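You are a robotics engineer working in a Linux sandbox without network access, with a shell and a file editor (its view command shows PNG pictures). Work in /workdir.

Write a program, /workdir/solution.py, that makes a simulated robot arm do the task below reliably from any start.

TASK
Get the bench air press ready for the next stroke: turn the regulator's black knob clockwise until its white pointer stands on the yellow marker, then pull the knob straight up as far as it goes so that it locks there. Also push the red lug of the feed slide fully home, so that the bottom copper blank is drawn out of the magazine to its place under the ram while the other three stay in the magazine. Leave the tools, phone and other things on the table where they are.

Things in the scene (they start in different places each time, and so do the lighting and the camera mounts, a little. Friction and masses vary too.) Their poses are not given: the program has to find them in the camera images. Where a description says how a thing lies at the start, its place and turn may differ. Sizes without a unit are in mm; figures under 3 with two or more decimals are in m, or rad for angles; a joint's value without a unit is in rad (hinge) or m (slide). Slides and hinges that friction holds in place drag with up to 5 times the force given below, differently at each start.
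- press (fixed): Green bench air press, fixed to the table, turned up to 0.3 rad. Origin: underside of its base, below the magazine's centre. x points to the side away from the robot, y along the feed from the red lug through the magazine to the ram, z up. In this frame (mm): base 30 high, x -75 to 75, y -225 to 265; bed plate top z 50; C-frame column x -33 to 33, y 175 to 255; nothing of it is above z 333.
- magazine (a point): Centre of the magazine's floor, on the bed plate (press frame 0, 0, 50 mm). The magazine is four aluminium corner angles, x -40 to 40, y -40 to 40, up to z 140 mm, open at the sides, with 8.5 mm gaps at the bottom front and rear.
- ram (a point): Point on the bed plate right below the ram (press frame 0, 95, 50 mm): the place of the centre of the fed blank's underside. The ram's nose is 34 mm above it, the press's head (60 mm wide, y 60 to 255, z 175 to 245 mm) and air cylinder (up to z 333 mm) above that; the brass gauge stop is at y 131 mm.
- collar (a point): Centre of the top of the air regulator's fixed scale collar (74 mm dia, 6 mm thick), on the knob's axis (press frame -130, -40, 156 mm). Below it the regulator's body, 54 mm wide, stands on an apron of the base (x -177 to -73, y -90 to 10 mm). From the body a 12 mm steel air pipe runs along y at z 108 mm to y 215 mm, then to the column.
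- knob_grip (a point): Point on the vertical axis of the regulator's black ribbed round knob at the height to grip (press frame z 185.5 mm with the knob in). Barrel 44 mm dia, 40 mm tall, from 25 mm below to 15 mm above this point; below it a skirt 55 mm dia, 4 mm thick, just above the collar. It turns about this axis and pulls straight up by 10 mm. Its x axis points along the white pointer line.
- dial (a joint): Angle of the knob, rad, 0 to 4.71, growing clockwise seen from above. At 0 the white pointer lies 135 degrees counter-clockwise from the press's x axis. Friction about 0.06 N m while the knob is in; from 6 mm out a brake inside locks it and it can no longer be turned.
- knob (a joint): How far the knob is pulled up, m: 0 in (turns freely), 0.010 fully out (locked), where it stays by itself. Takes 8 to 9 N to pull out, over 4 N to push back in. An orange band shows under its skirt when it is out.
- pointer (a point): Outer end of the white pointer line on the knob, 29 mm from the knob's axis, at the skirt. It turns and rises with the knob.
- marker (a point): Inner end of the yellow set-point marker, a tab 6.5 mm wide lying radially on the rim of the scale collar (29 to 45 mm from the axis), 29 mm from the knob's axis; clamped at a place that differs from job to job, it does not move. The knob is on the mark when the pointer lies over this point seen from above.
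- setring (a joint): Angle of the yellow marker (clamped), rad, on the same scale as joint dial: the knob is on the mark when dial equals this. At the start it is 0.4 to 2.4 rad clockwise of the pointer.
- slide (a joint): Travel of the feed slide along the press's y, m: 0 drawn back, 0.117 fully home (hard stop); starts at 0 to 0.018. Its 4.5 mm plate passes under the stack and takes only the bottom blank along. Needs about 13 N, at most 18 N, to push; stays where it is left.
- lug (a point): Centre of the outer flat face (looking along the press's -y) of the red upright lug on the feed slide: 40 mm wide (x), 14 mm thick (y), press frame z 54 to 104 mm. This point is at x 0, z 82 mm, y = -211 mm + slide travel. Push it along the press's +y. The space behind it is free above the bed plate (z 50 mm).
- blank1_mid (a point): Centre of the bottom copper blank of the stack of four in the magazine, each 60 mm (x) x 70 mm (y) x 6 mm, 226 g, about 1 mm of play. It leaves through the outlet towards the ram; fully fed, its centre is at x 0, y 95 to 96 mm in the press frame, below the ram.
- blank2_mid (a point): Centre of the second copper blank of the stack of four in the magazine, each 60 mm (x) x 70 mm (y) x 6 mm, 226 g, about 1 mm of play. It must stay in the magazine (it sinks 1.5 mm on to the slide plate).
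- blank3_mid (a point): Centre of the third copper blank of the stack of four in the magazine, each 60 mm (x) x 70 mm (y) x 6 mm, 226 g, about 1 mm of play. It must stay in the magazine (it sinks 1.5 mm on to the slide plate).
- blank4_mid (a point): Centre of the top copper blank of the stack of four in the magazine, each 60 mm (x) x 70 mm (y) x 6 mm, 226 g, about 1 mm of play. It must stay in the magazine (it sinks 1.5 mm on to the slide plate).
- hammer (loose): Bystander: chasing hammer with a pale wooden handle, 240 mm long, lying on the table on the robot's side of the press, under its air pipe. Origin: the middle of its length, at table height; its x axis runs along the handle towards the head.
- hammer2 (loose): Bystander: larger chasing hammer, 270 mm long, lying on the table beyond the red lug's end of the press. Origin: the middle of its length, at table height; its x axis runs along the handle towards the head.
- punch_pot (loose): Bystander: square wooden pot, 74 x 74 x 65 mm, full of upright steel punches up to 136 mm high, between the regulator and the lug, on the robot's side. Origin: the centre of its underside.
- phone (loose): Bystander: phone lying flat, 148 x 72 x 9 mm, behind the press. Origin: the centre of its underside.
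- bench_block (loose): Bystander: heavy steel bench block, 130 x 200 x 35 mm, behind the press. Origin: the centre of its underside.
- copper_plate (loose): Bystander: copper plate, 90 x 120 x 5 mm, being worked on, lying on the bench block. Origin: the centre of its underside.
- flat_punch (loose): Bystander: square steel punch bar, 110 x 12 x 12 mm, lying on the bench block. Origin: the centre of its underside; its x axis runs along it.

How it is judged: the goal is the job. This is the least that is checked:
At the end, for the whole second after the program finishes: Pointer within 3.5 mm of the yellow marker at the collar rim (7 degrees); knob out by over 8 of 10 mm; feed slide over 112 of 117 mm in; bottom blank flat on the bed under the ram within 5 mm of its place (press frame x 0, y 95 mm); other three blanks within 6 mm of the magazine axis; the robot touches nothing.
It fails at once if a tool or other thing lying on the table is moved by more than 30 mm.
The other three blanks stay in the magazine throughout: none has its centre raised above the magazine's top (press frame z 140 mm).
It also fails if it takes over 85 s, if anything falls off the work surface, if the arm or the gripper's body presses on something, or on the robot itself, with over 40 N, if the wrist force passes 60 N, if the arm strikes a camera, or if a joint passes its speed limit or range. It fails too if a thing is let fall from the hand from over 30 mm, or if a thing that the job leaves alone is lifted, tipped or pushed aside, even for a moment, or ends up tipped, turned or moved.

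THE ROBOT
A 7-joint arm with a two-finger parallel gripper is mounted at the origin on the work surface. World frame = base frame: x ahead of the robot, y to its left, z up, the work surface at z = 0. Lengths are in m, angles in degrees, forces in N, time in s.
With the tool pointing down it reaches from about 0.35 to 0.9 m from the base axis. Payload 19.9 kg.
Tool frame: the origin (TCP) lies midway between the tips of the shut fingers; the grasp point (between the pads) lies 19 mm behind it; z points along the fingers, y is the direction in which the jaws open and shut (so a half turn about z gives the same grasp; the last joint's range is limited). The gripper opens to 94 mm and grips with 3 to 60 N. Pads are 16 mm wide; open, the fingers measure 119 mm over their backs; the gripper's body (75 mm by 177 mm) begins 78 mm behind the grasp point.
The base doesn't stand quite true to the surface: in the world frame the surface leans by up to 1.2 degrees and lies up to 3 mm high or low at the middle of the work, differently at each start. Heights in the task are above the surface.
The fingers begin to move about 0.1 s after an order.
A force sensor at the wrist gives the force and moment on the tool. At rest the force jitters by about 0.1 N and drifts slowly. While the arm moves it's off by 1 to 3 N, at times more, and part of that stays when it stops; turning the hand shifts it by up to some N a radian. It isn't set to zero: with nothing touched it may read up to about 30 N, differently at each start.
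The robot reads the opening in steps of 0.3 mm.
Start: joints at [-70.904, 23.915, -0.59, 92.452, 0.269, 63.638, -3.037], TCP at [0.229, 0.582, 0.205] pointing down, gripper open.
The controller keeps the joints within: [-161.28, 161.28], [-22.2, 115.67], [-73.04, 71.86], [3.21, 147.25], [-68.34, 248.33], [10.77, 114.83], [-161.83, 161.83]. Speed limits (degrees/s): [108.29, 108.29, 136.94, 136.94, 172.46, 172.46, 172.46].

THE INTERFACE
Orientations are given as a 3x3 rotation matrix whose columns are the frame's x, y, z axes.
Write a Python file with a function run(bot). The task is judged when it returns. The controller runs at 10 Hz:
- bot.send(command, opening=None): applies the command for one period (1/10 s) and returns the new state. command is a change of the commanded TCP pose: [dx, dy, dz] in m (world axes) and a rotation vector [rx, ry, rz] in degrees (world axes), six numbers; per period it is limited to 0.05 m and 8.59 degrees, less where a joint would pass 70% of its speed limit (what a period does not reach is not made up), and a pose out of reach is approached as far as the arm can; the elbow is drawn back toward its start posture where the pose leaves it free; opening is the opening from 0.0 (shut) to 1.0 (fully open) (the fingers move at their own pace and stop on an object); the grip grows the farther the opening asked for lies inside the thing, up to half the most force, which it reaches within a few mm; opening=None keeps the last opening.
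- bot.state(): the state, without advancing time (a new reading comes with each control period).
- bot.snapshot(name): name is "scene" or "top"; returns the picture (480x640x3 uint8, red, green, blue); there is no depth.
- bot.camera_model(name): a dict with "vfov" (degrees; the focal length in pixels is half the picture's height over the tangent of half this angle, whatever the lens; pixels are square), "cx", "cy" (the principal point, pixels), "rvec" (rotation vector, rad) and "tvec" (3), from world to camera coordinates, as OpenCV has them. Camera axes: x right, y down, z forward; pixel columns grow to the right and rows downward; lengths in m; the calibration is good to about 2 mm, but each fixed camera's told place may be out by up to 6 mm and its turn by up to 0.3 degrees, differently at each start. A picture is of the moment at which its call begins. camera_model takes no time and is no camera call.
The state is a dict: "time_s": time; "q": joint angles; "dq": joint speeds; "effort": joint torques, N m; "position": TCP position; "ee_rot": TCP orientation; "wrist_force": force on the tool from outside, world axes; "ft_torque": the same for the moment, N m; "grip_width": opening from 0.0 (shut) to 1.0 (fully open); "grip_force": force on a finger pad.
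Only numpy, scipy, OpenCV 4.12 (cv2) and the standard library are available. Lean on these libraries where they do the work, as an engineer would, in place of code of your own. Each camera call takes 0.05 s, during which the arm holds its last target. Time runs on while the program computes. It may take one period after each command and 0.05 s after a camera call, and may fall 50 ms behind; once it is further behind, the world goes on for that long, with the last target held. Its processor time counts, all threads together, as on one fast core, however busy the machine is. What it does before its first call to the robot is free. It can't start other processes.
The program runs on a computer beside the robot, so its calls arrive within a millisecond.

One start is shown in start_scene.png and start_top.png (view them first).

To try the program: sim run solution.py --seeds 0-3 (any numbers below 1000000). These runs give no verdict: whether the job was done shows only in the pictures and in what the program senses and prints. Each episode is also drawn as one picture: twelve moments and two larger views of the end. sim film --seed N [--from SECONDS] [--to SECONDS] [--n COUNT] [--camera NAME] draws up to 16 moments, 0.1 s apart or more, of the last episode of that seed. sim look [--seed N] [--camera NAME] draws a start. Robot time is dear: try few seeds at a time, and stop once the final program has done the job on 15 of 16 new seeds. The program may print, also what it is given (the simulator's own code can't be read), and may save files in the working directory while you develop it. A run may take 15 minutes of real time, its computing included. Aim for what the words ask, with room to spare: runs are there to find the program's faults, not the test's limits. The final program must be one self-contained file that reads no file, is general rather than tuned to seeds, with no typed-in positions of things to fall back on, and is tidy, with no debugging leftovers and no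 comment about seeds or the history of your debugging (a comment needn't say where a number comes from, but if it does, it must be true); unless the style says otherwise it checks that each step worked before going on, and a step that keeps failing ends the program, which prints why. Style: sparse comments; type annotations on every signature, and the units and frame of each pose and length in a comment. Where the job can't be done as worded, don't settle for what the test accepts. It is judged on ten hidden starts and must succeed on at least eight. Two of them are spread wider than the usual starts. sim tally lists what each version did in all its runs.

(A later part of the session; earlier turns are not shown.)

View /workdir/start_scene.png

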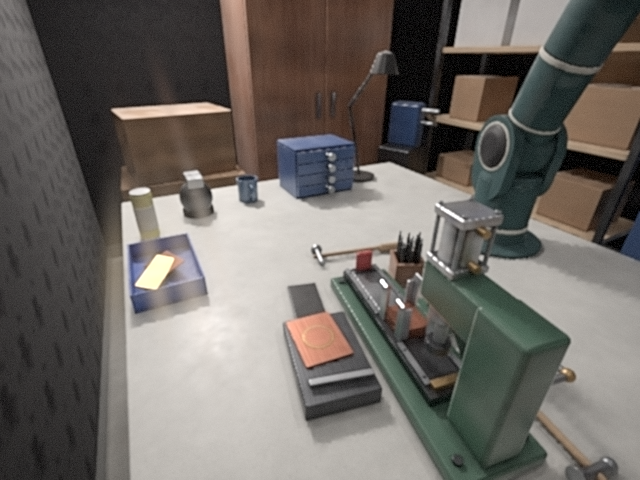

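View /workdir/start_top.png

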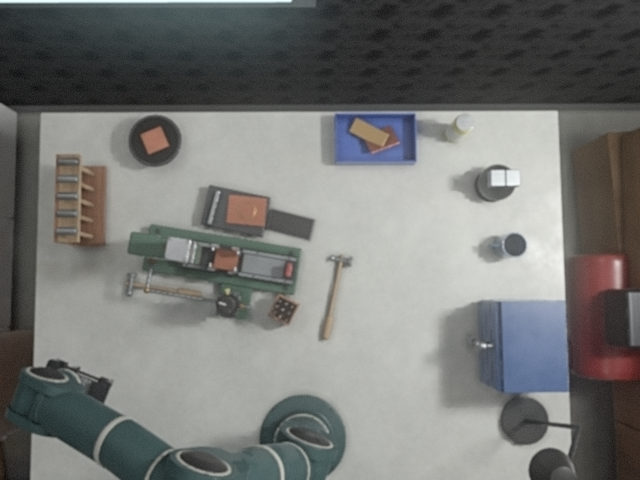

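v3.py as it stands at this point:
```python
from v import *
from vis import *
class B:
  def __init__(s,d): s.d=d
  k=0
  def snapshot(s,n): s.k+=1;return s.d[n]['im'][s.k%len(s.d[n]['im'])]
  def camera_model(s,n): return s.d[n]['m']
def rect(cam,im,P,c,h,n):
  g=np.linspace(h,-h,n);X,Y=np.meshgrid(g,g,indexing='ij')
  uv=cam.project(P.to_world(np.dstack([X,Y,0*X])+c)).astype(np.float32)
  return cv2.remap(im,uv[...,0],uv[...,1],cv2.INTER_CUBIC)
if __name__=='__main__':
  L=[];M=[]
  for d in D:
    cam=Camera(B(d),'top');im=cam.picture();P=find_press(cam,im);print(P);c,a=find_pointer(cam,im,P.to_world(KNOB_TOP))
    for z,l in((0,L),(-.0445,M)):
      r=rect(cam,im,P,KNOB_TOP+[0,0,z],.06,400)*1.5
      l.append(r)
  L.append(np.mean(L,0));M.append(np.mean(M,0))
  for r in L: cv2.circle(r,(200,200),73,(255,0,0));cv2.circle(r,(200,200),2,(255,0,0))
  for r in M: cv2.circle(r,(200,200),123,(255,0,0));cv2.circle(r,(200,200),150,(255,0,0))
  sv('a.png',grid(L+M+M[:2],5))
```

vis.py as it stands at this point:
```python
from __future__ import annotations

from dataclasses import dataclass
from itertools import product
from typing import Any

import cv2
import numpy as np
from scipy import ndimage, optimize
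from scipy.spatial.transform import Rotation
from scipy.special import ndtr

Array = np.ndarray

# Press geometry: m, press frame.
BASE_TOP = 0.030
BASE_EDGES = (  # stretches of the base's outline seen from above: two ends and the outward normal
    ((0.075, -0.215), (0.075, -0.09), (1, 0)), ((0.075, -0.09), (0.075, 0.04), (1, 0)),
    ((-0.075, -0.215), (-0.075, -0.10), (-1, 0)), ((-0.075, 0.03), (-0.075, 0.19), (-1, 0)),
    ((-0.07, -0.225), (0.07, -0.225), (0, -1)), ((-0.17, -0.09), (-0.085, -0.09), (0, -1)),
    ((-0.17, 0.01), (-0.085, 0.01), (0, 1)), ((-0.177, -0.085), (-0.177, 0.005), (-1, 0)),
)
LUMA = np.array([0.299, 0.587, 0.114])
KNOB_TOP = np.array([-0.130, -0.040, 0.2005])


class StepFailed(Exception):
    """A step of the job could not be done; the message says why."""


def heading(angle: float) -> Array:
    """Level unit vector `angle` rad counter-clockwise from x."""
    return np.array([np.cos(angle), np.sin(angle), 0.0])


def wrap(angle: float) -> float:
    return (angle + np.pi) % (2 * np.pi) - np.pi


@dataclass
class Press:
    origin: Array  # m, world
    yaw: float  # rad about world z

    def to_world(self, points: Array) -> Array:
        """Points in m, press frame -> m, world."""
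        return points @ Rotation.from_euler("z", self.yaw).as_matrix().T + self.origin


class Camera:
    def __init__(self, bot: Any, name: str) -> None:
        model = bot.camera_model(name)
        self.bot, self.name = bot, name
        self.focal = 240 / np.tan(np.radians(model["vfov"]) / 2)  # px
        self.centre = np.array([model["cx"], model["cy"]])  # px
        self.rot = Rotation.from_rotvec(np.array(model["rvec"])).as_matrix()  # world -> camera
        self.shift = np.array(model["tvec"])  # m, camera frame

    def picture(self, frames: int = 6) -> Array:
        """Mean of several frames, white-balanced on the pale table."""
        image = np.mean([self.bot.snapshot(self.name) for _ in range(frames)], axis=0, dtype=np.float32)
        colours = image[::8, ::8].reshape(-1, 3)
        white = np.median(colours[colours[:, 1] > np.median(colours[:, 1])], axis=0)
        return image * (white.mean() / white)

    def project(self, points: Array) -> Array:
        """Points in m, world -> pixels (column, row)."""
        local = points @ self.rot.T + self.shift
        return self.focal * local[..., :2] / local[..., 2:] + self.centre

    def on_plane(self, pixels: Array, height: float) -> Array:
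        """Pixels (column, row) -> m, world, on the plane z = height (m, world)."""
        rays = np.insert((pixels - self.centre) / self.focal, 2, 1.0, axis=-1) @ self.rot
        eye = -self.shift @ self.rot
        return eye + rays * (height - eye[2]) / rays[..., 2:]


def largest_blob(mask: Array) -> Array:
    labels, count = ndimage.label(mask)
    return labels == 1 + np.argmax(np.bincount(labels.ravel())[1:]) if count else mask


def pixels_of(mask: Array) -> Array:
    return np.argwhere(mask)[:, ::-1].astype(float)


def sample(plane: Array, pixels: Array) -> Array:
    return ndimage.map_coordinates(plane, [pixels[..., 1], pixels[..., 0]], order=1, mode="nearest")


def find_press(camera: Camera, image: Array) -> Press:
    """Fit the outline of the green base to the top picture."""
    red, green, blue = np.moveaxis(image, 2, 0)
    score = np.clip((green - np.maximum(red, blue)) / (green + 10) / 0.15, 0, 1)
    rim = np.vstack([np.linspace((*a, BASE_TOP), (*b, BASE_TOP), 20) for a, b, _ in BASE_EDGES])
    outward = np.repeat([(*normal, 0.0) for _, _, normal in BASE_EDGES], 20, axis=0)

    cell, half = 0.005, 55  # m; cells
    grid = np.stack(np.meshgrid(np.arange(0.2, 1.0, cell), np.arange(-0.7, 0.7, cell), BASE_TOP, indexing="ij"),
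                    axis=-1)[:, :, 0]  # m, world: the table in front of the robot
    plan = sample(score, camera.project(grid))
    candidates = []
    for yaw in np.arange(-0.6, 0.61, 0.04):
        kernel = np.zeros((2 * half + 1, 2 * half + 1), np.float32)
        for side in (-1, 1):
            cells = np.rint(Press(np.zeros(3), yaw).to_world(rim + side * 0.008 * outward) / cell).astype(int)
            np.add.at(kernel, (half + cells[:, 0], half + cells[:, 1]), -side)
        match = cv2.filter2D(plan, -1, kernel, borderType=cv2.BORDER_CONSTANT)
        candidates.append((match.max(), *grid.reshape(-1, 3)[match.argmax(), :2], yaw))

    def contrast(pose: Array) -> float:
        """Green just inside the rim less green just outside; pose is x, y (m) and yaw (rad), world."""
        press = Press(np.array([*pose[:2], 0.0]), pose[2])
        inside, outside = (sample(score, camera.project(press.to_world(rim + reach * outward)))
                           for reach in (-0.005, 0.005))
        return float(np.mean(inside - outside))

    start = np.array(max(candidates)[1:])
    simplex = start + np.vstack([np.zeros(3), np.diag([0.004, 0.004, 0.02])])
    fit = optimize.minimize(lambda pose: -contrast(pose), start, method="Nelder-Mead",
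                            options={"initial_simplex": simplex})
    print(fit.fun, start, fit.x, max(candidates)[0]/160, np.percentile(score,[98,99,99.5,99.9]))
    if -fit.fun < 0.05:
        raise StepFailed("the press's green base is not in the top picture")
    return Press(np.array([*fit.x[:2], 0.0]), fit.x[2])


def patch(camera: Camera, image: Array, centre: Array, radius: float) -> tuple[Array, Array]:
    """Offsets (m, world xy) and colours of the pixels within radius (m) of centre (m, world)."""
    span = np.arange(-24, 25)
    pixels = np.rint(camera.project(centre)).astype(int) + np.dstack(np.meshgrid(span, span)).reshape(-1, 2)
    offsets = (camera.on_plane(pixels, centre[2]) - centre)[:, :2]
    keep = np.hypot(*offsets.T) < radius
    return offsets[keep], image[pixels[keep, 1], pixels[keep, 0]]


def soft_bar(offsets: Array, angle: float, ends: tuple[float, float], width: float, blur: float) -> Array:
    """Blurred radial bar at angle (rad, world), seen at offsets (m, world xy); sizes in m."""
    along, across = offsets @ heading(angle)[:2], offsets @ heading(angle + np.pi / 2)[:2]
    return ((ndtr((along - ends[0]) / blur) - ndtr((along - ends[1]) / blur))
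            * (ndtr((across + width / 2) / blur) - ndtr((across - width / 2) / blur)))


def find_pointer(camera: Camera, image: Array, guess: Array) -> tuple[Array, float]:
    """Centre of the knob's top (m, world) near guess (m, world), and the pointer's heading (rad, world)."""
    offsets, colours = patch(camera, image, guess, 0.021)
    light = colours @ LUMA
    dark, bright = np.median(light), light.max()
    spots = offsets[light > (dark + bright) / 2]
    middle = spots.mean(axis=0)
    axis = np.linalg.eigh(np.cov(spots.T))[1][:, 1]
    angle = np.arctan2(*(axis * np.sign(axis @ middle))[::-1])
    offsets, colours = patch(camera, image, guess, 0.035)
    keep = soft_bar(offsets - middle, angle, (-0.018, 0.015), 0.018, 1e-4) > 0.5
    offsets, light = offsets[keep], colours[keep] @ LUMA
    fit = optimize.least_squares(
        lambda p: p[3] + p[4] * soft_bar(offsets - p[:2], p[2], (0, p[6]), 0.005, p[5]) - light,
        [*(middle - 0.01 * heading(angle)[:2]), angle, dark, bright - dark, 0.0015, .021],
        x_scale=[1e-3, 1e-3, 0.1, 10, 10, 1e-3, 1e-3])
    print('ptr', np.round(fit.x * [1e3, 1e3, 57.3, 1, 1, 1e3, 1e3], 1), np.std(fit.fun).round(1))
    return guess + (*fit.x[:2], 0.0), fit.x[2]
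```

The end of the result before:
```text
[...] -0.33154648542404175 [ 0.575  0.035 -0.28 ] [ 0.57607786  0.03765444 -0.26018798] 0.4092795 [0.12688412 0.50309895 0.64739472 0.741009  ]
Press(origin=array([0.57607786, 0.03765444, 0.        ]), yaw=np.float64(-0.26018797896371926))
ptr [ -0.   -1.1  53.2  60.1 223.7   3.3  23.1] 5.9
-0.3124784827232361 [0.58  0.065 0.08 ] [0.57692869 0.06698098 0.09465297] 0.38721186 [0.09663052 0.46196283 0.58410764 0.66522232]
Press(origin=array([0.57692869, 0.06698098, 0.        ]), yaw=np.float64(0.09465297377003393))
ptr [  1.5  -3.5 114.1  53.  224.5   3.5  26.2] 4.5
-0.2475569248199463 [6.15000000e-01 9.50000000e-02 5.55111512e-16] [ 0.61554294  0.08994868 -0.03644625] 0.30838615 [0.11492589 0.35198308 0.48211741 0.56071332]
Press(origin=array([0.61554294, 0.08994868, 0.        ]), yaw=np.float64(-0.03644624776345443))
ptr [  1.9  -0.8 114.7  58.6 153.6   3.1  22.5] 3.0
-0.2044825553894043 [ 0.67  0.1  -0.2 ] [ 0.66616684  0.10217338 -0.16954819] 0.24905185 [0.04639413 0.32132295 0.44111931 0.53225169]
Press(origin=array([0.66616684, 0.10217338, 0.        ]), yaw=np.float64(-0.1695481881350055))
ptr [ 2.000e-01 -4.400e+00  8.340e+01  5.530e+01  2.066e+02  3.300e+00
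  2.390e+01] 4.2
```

```bash
cd /workdir; python3 - <<'E'
s=open('vis.py').read()
s=s.replace("    score = np.clip((green - np.maximum(red, blue)) / (green + 10) / 0.15, 0, 1)\n","    greenness = (green - np.maximum(red, blue)) / (green + 10)\n    score = np.clip(greenness / np.percentile(greenness, 99.5), 0, 1)\n")
s=s.replace("print(fit.fun, start, fit.x, max(candidates)[0]/160, np.percentile(score,[98,99,99.5,99.9]))","print(fit.fun)").replace("-fit.fun < 0.05","-fit.fun < 0.3")
open('vis.py','w').write(s)
E
python3 v3.py
```

View /workdir/a.png

```text
-0.4861220717430115
Press(origin=array([0.58044583, 0.10235933, 0.        ]), yaw=np.float64(-0.30370580152158194))
ptr [ -0.7  -1.2 101.2  66.5 191.3   3.2  23. ] 4.2
-0.538264274597168
Press(origin=array([0.57746003, 0.09640727, 0.        ]), yaw=np.float64(0.26364178145090217))
ptr [  2.5  -0.8 131.1  46.7 134.7   3.   23.7] 3.2
-0.5729352235794067
Press(origin=array([0.59826853, 0.1022675 , 0.        ]), yaw=np.float64(-0.25112887181147225))
ptr [ -0.4  -2.5 103.2  46.2 206.6   3.3  24.9] 3.9
-0.48572176694869995
Press(origin=array([ 0.57748875, -0.00561556,  0.        ]), yaw=np.float64(0.03873781073513452))
ptr [ -3.   -0.9  75.1  49.5 165.2   3.2  24.3] 6.0
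-0.5117233991622925
Press(origin=array([0.57607147, 0.03772966, 0.        ]), yaw=np.float64(-0.25942967266278283))
ptr [ -0.   -1.1  53.2  60.1 223.7   3.3  23.1] 5.9
-0.5338619947433472
Press(origin=array([0.57695387, 0.06698168, 0.        ]), yaw=np.float64(0.09484557682543167))
ptr [  1.5  -3.5 114.1  53.  224.5   3.5  26.2] 4.5
-0.5131228566169739
Press(origin=array([0.61549084, 0.08999483, 0.        ]), yaw=np.float64(-0.036151130025611655))
ptr [  2.   -0.8 114.7  58.6 153.6   3.1  22.5] 3.0
-0.45832404494285583
Press(origin=array([0.66622356, 0.10198647, 0.        ]), yaw=np.float64(-0.16880017405195036))
ptr [ 1.000e-01 -4.100e+00  8.340e+01  5.530e+01  2.066e+02  3.300e+00
  2.390e+01] 4.2
```

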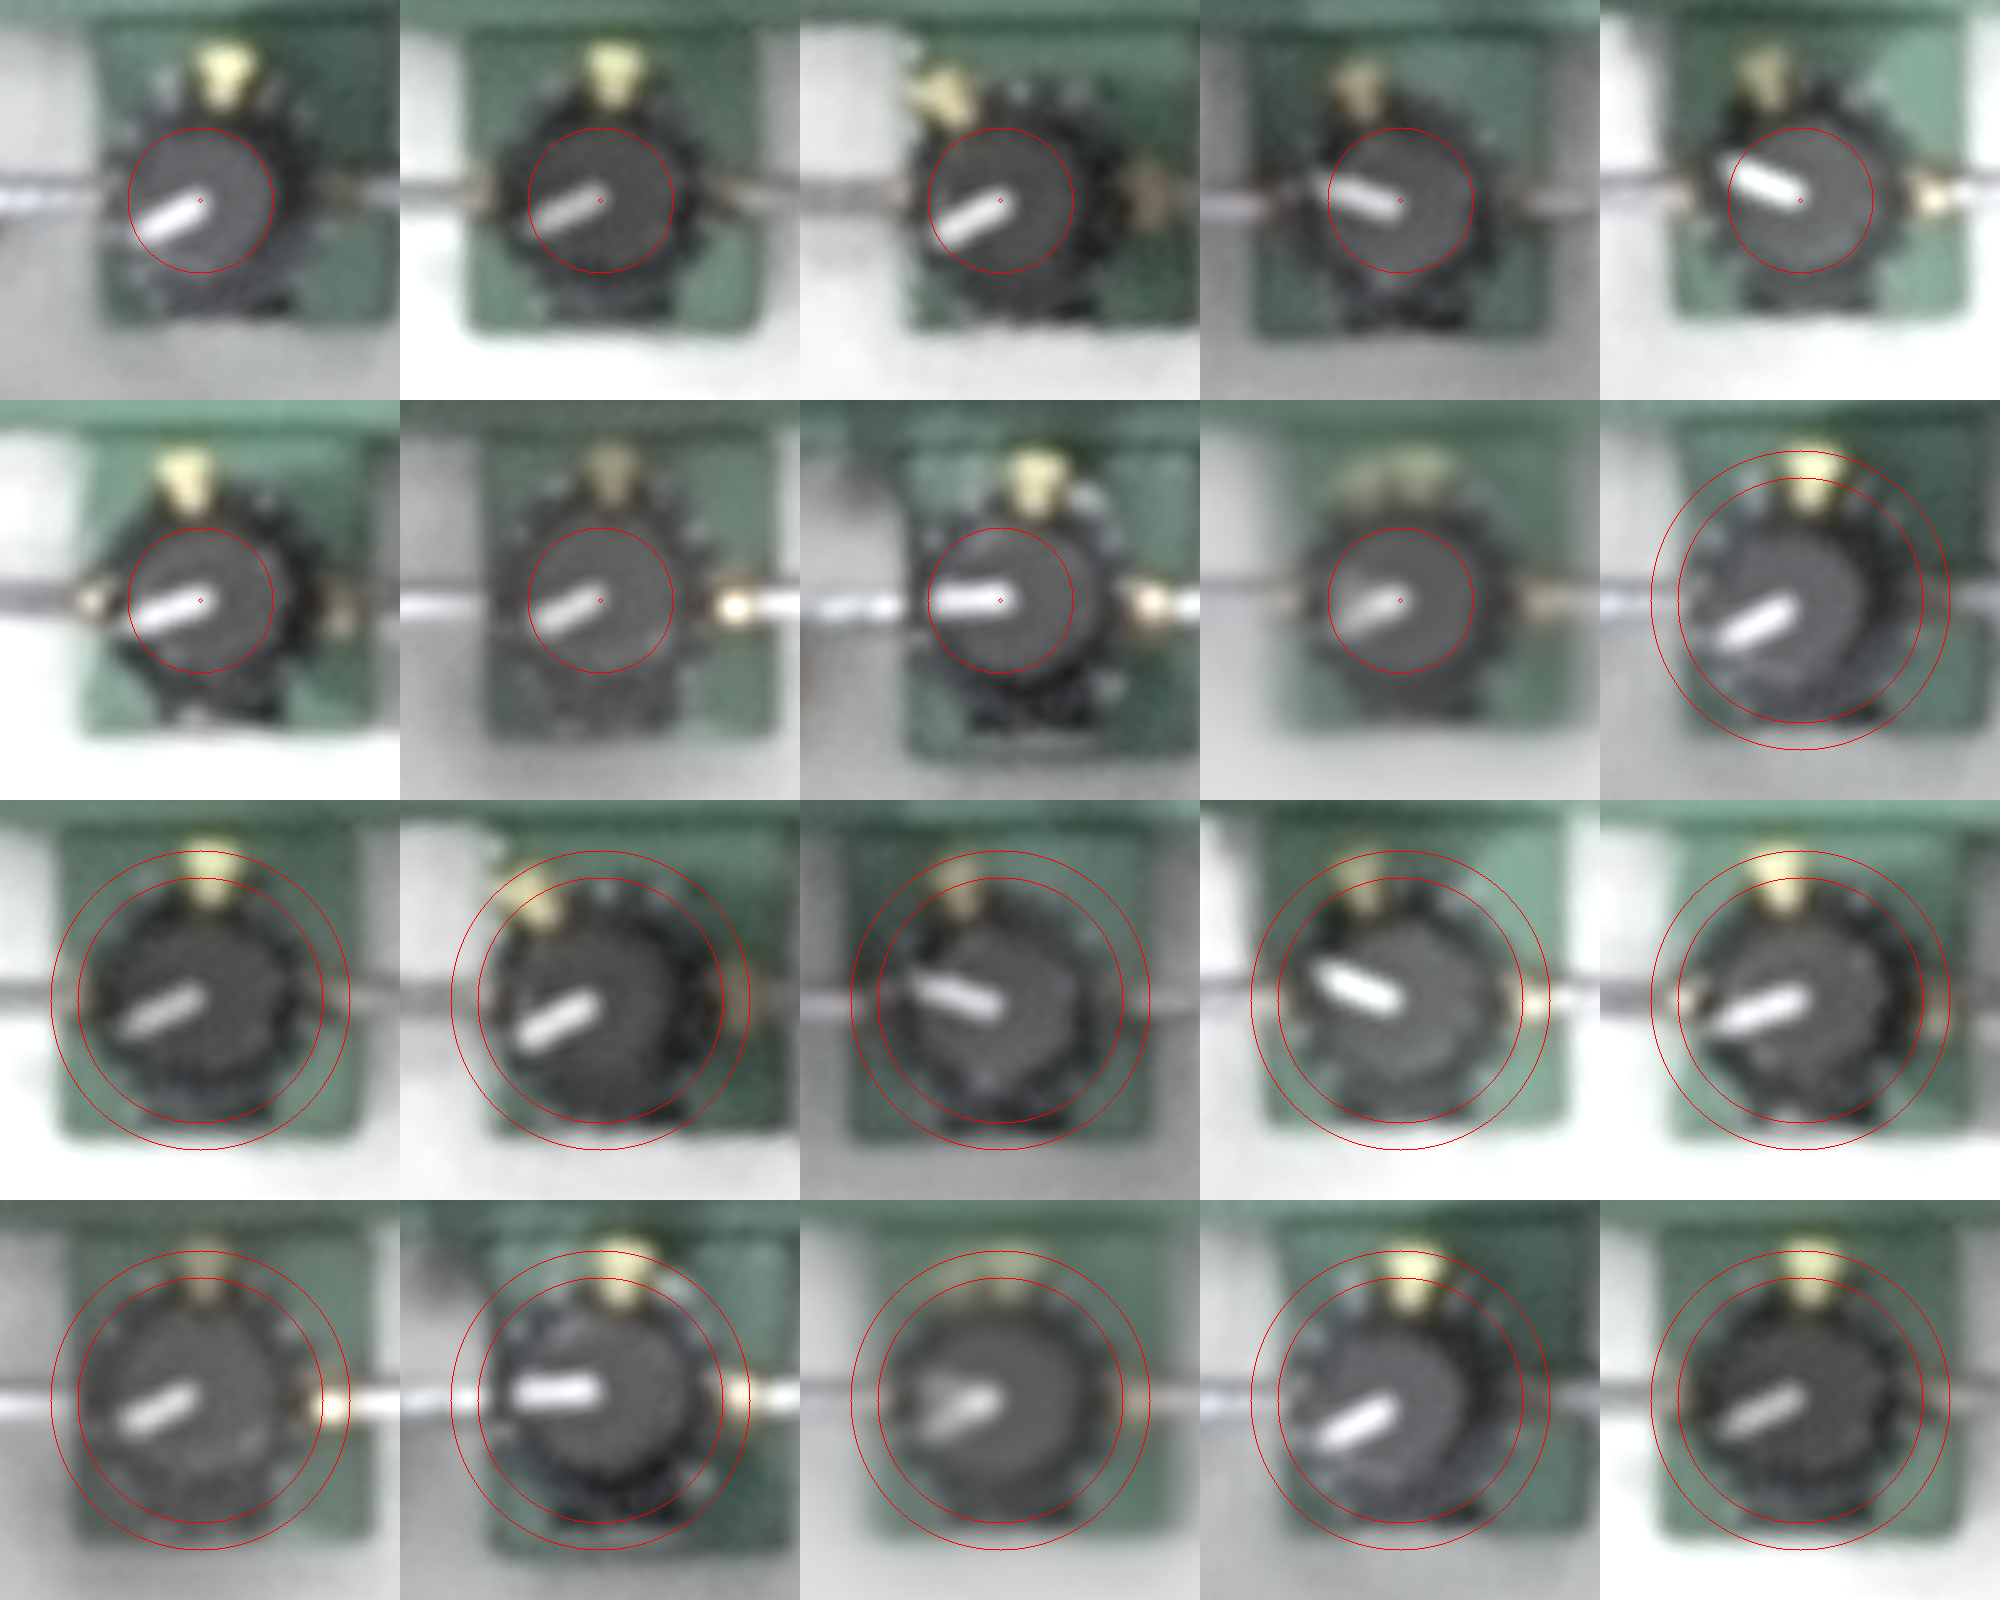

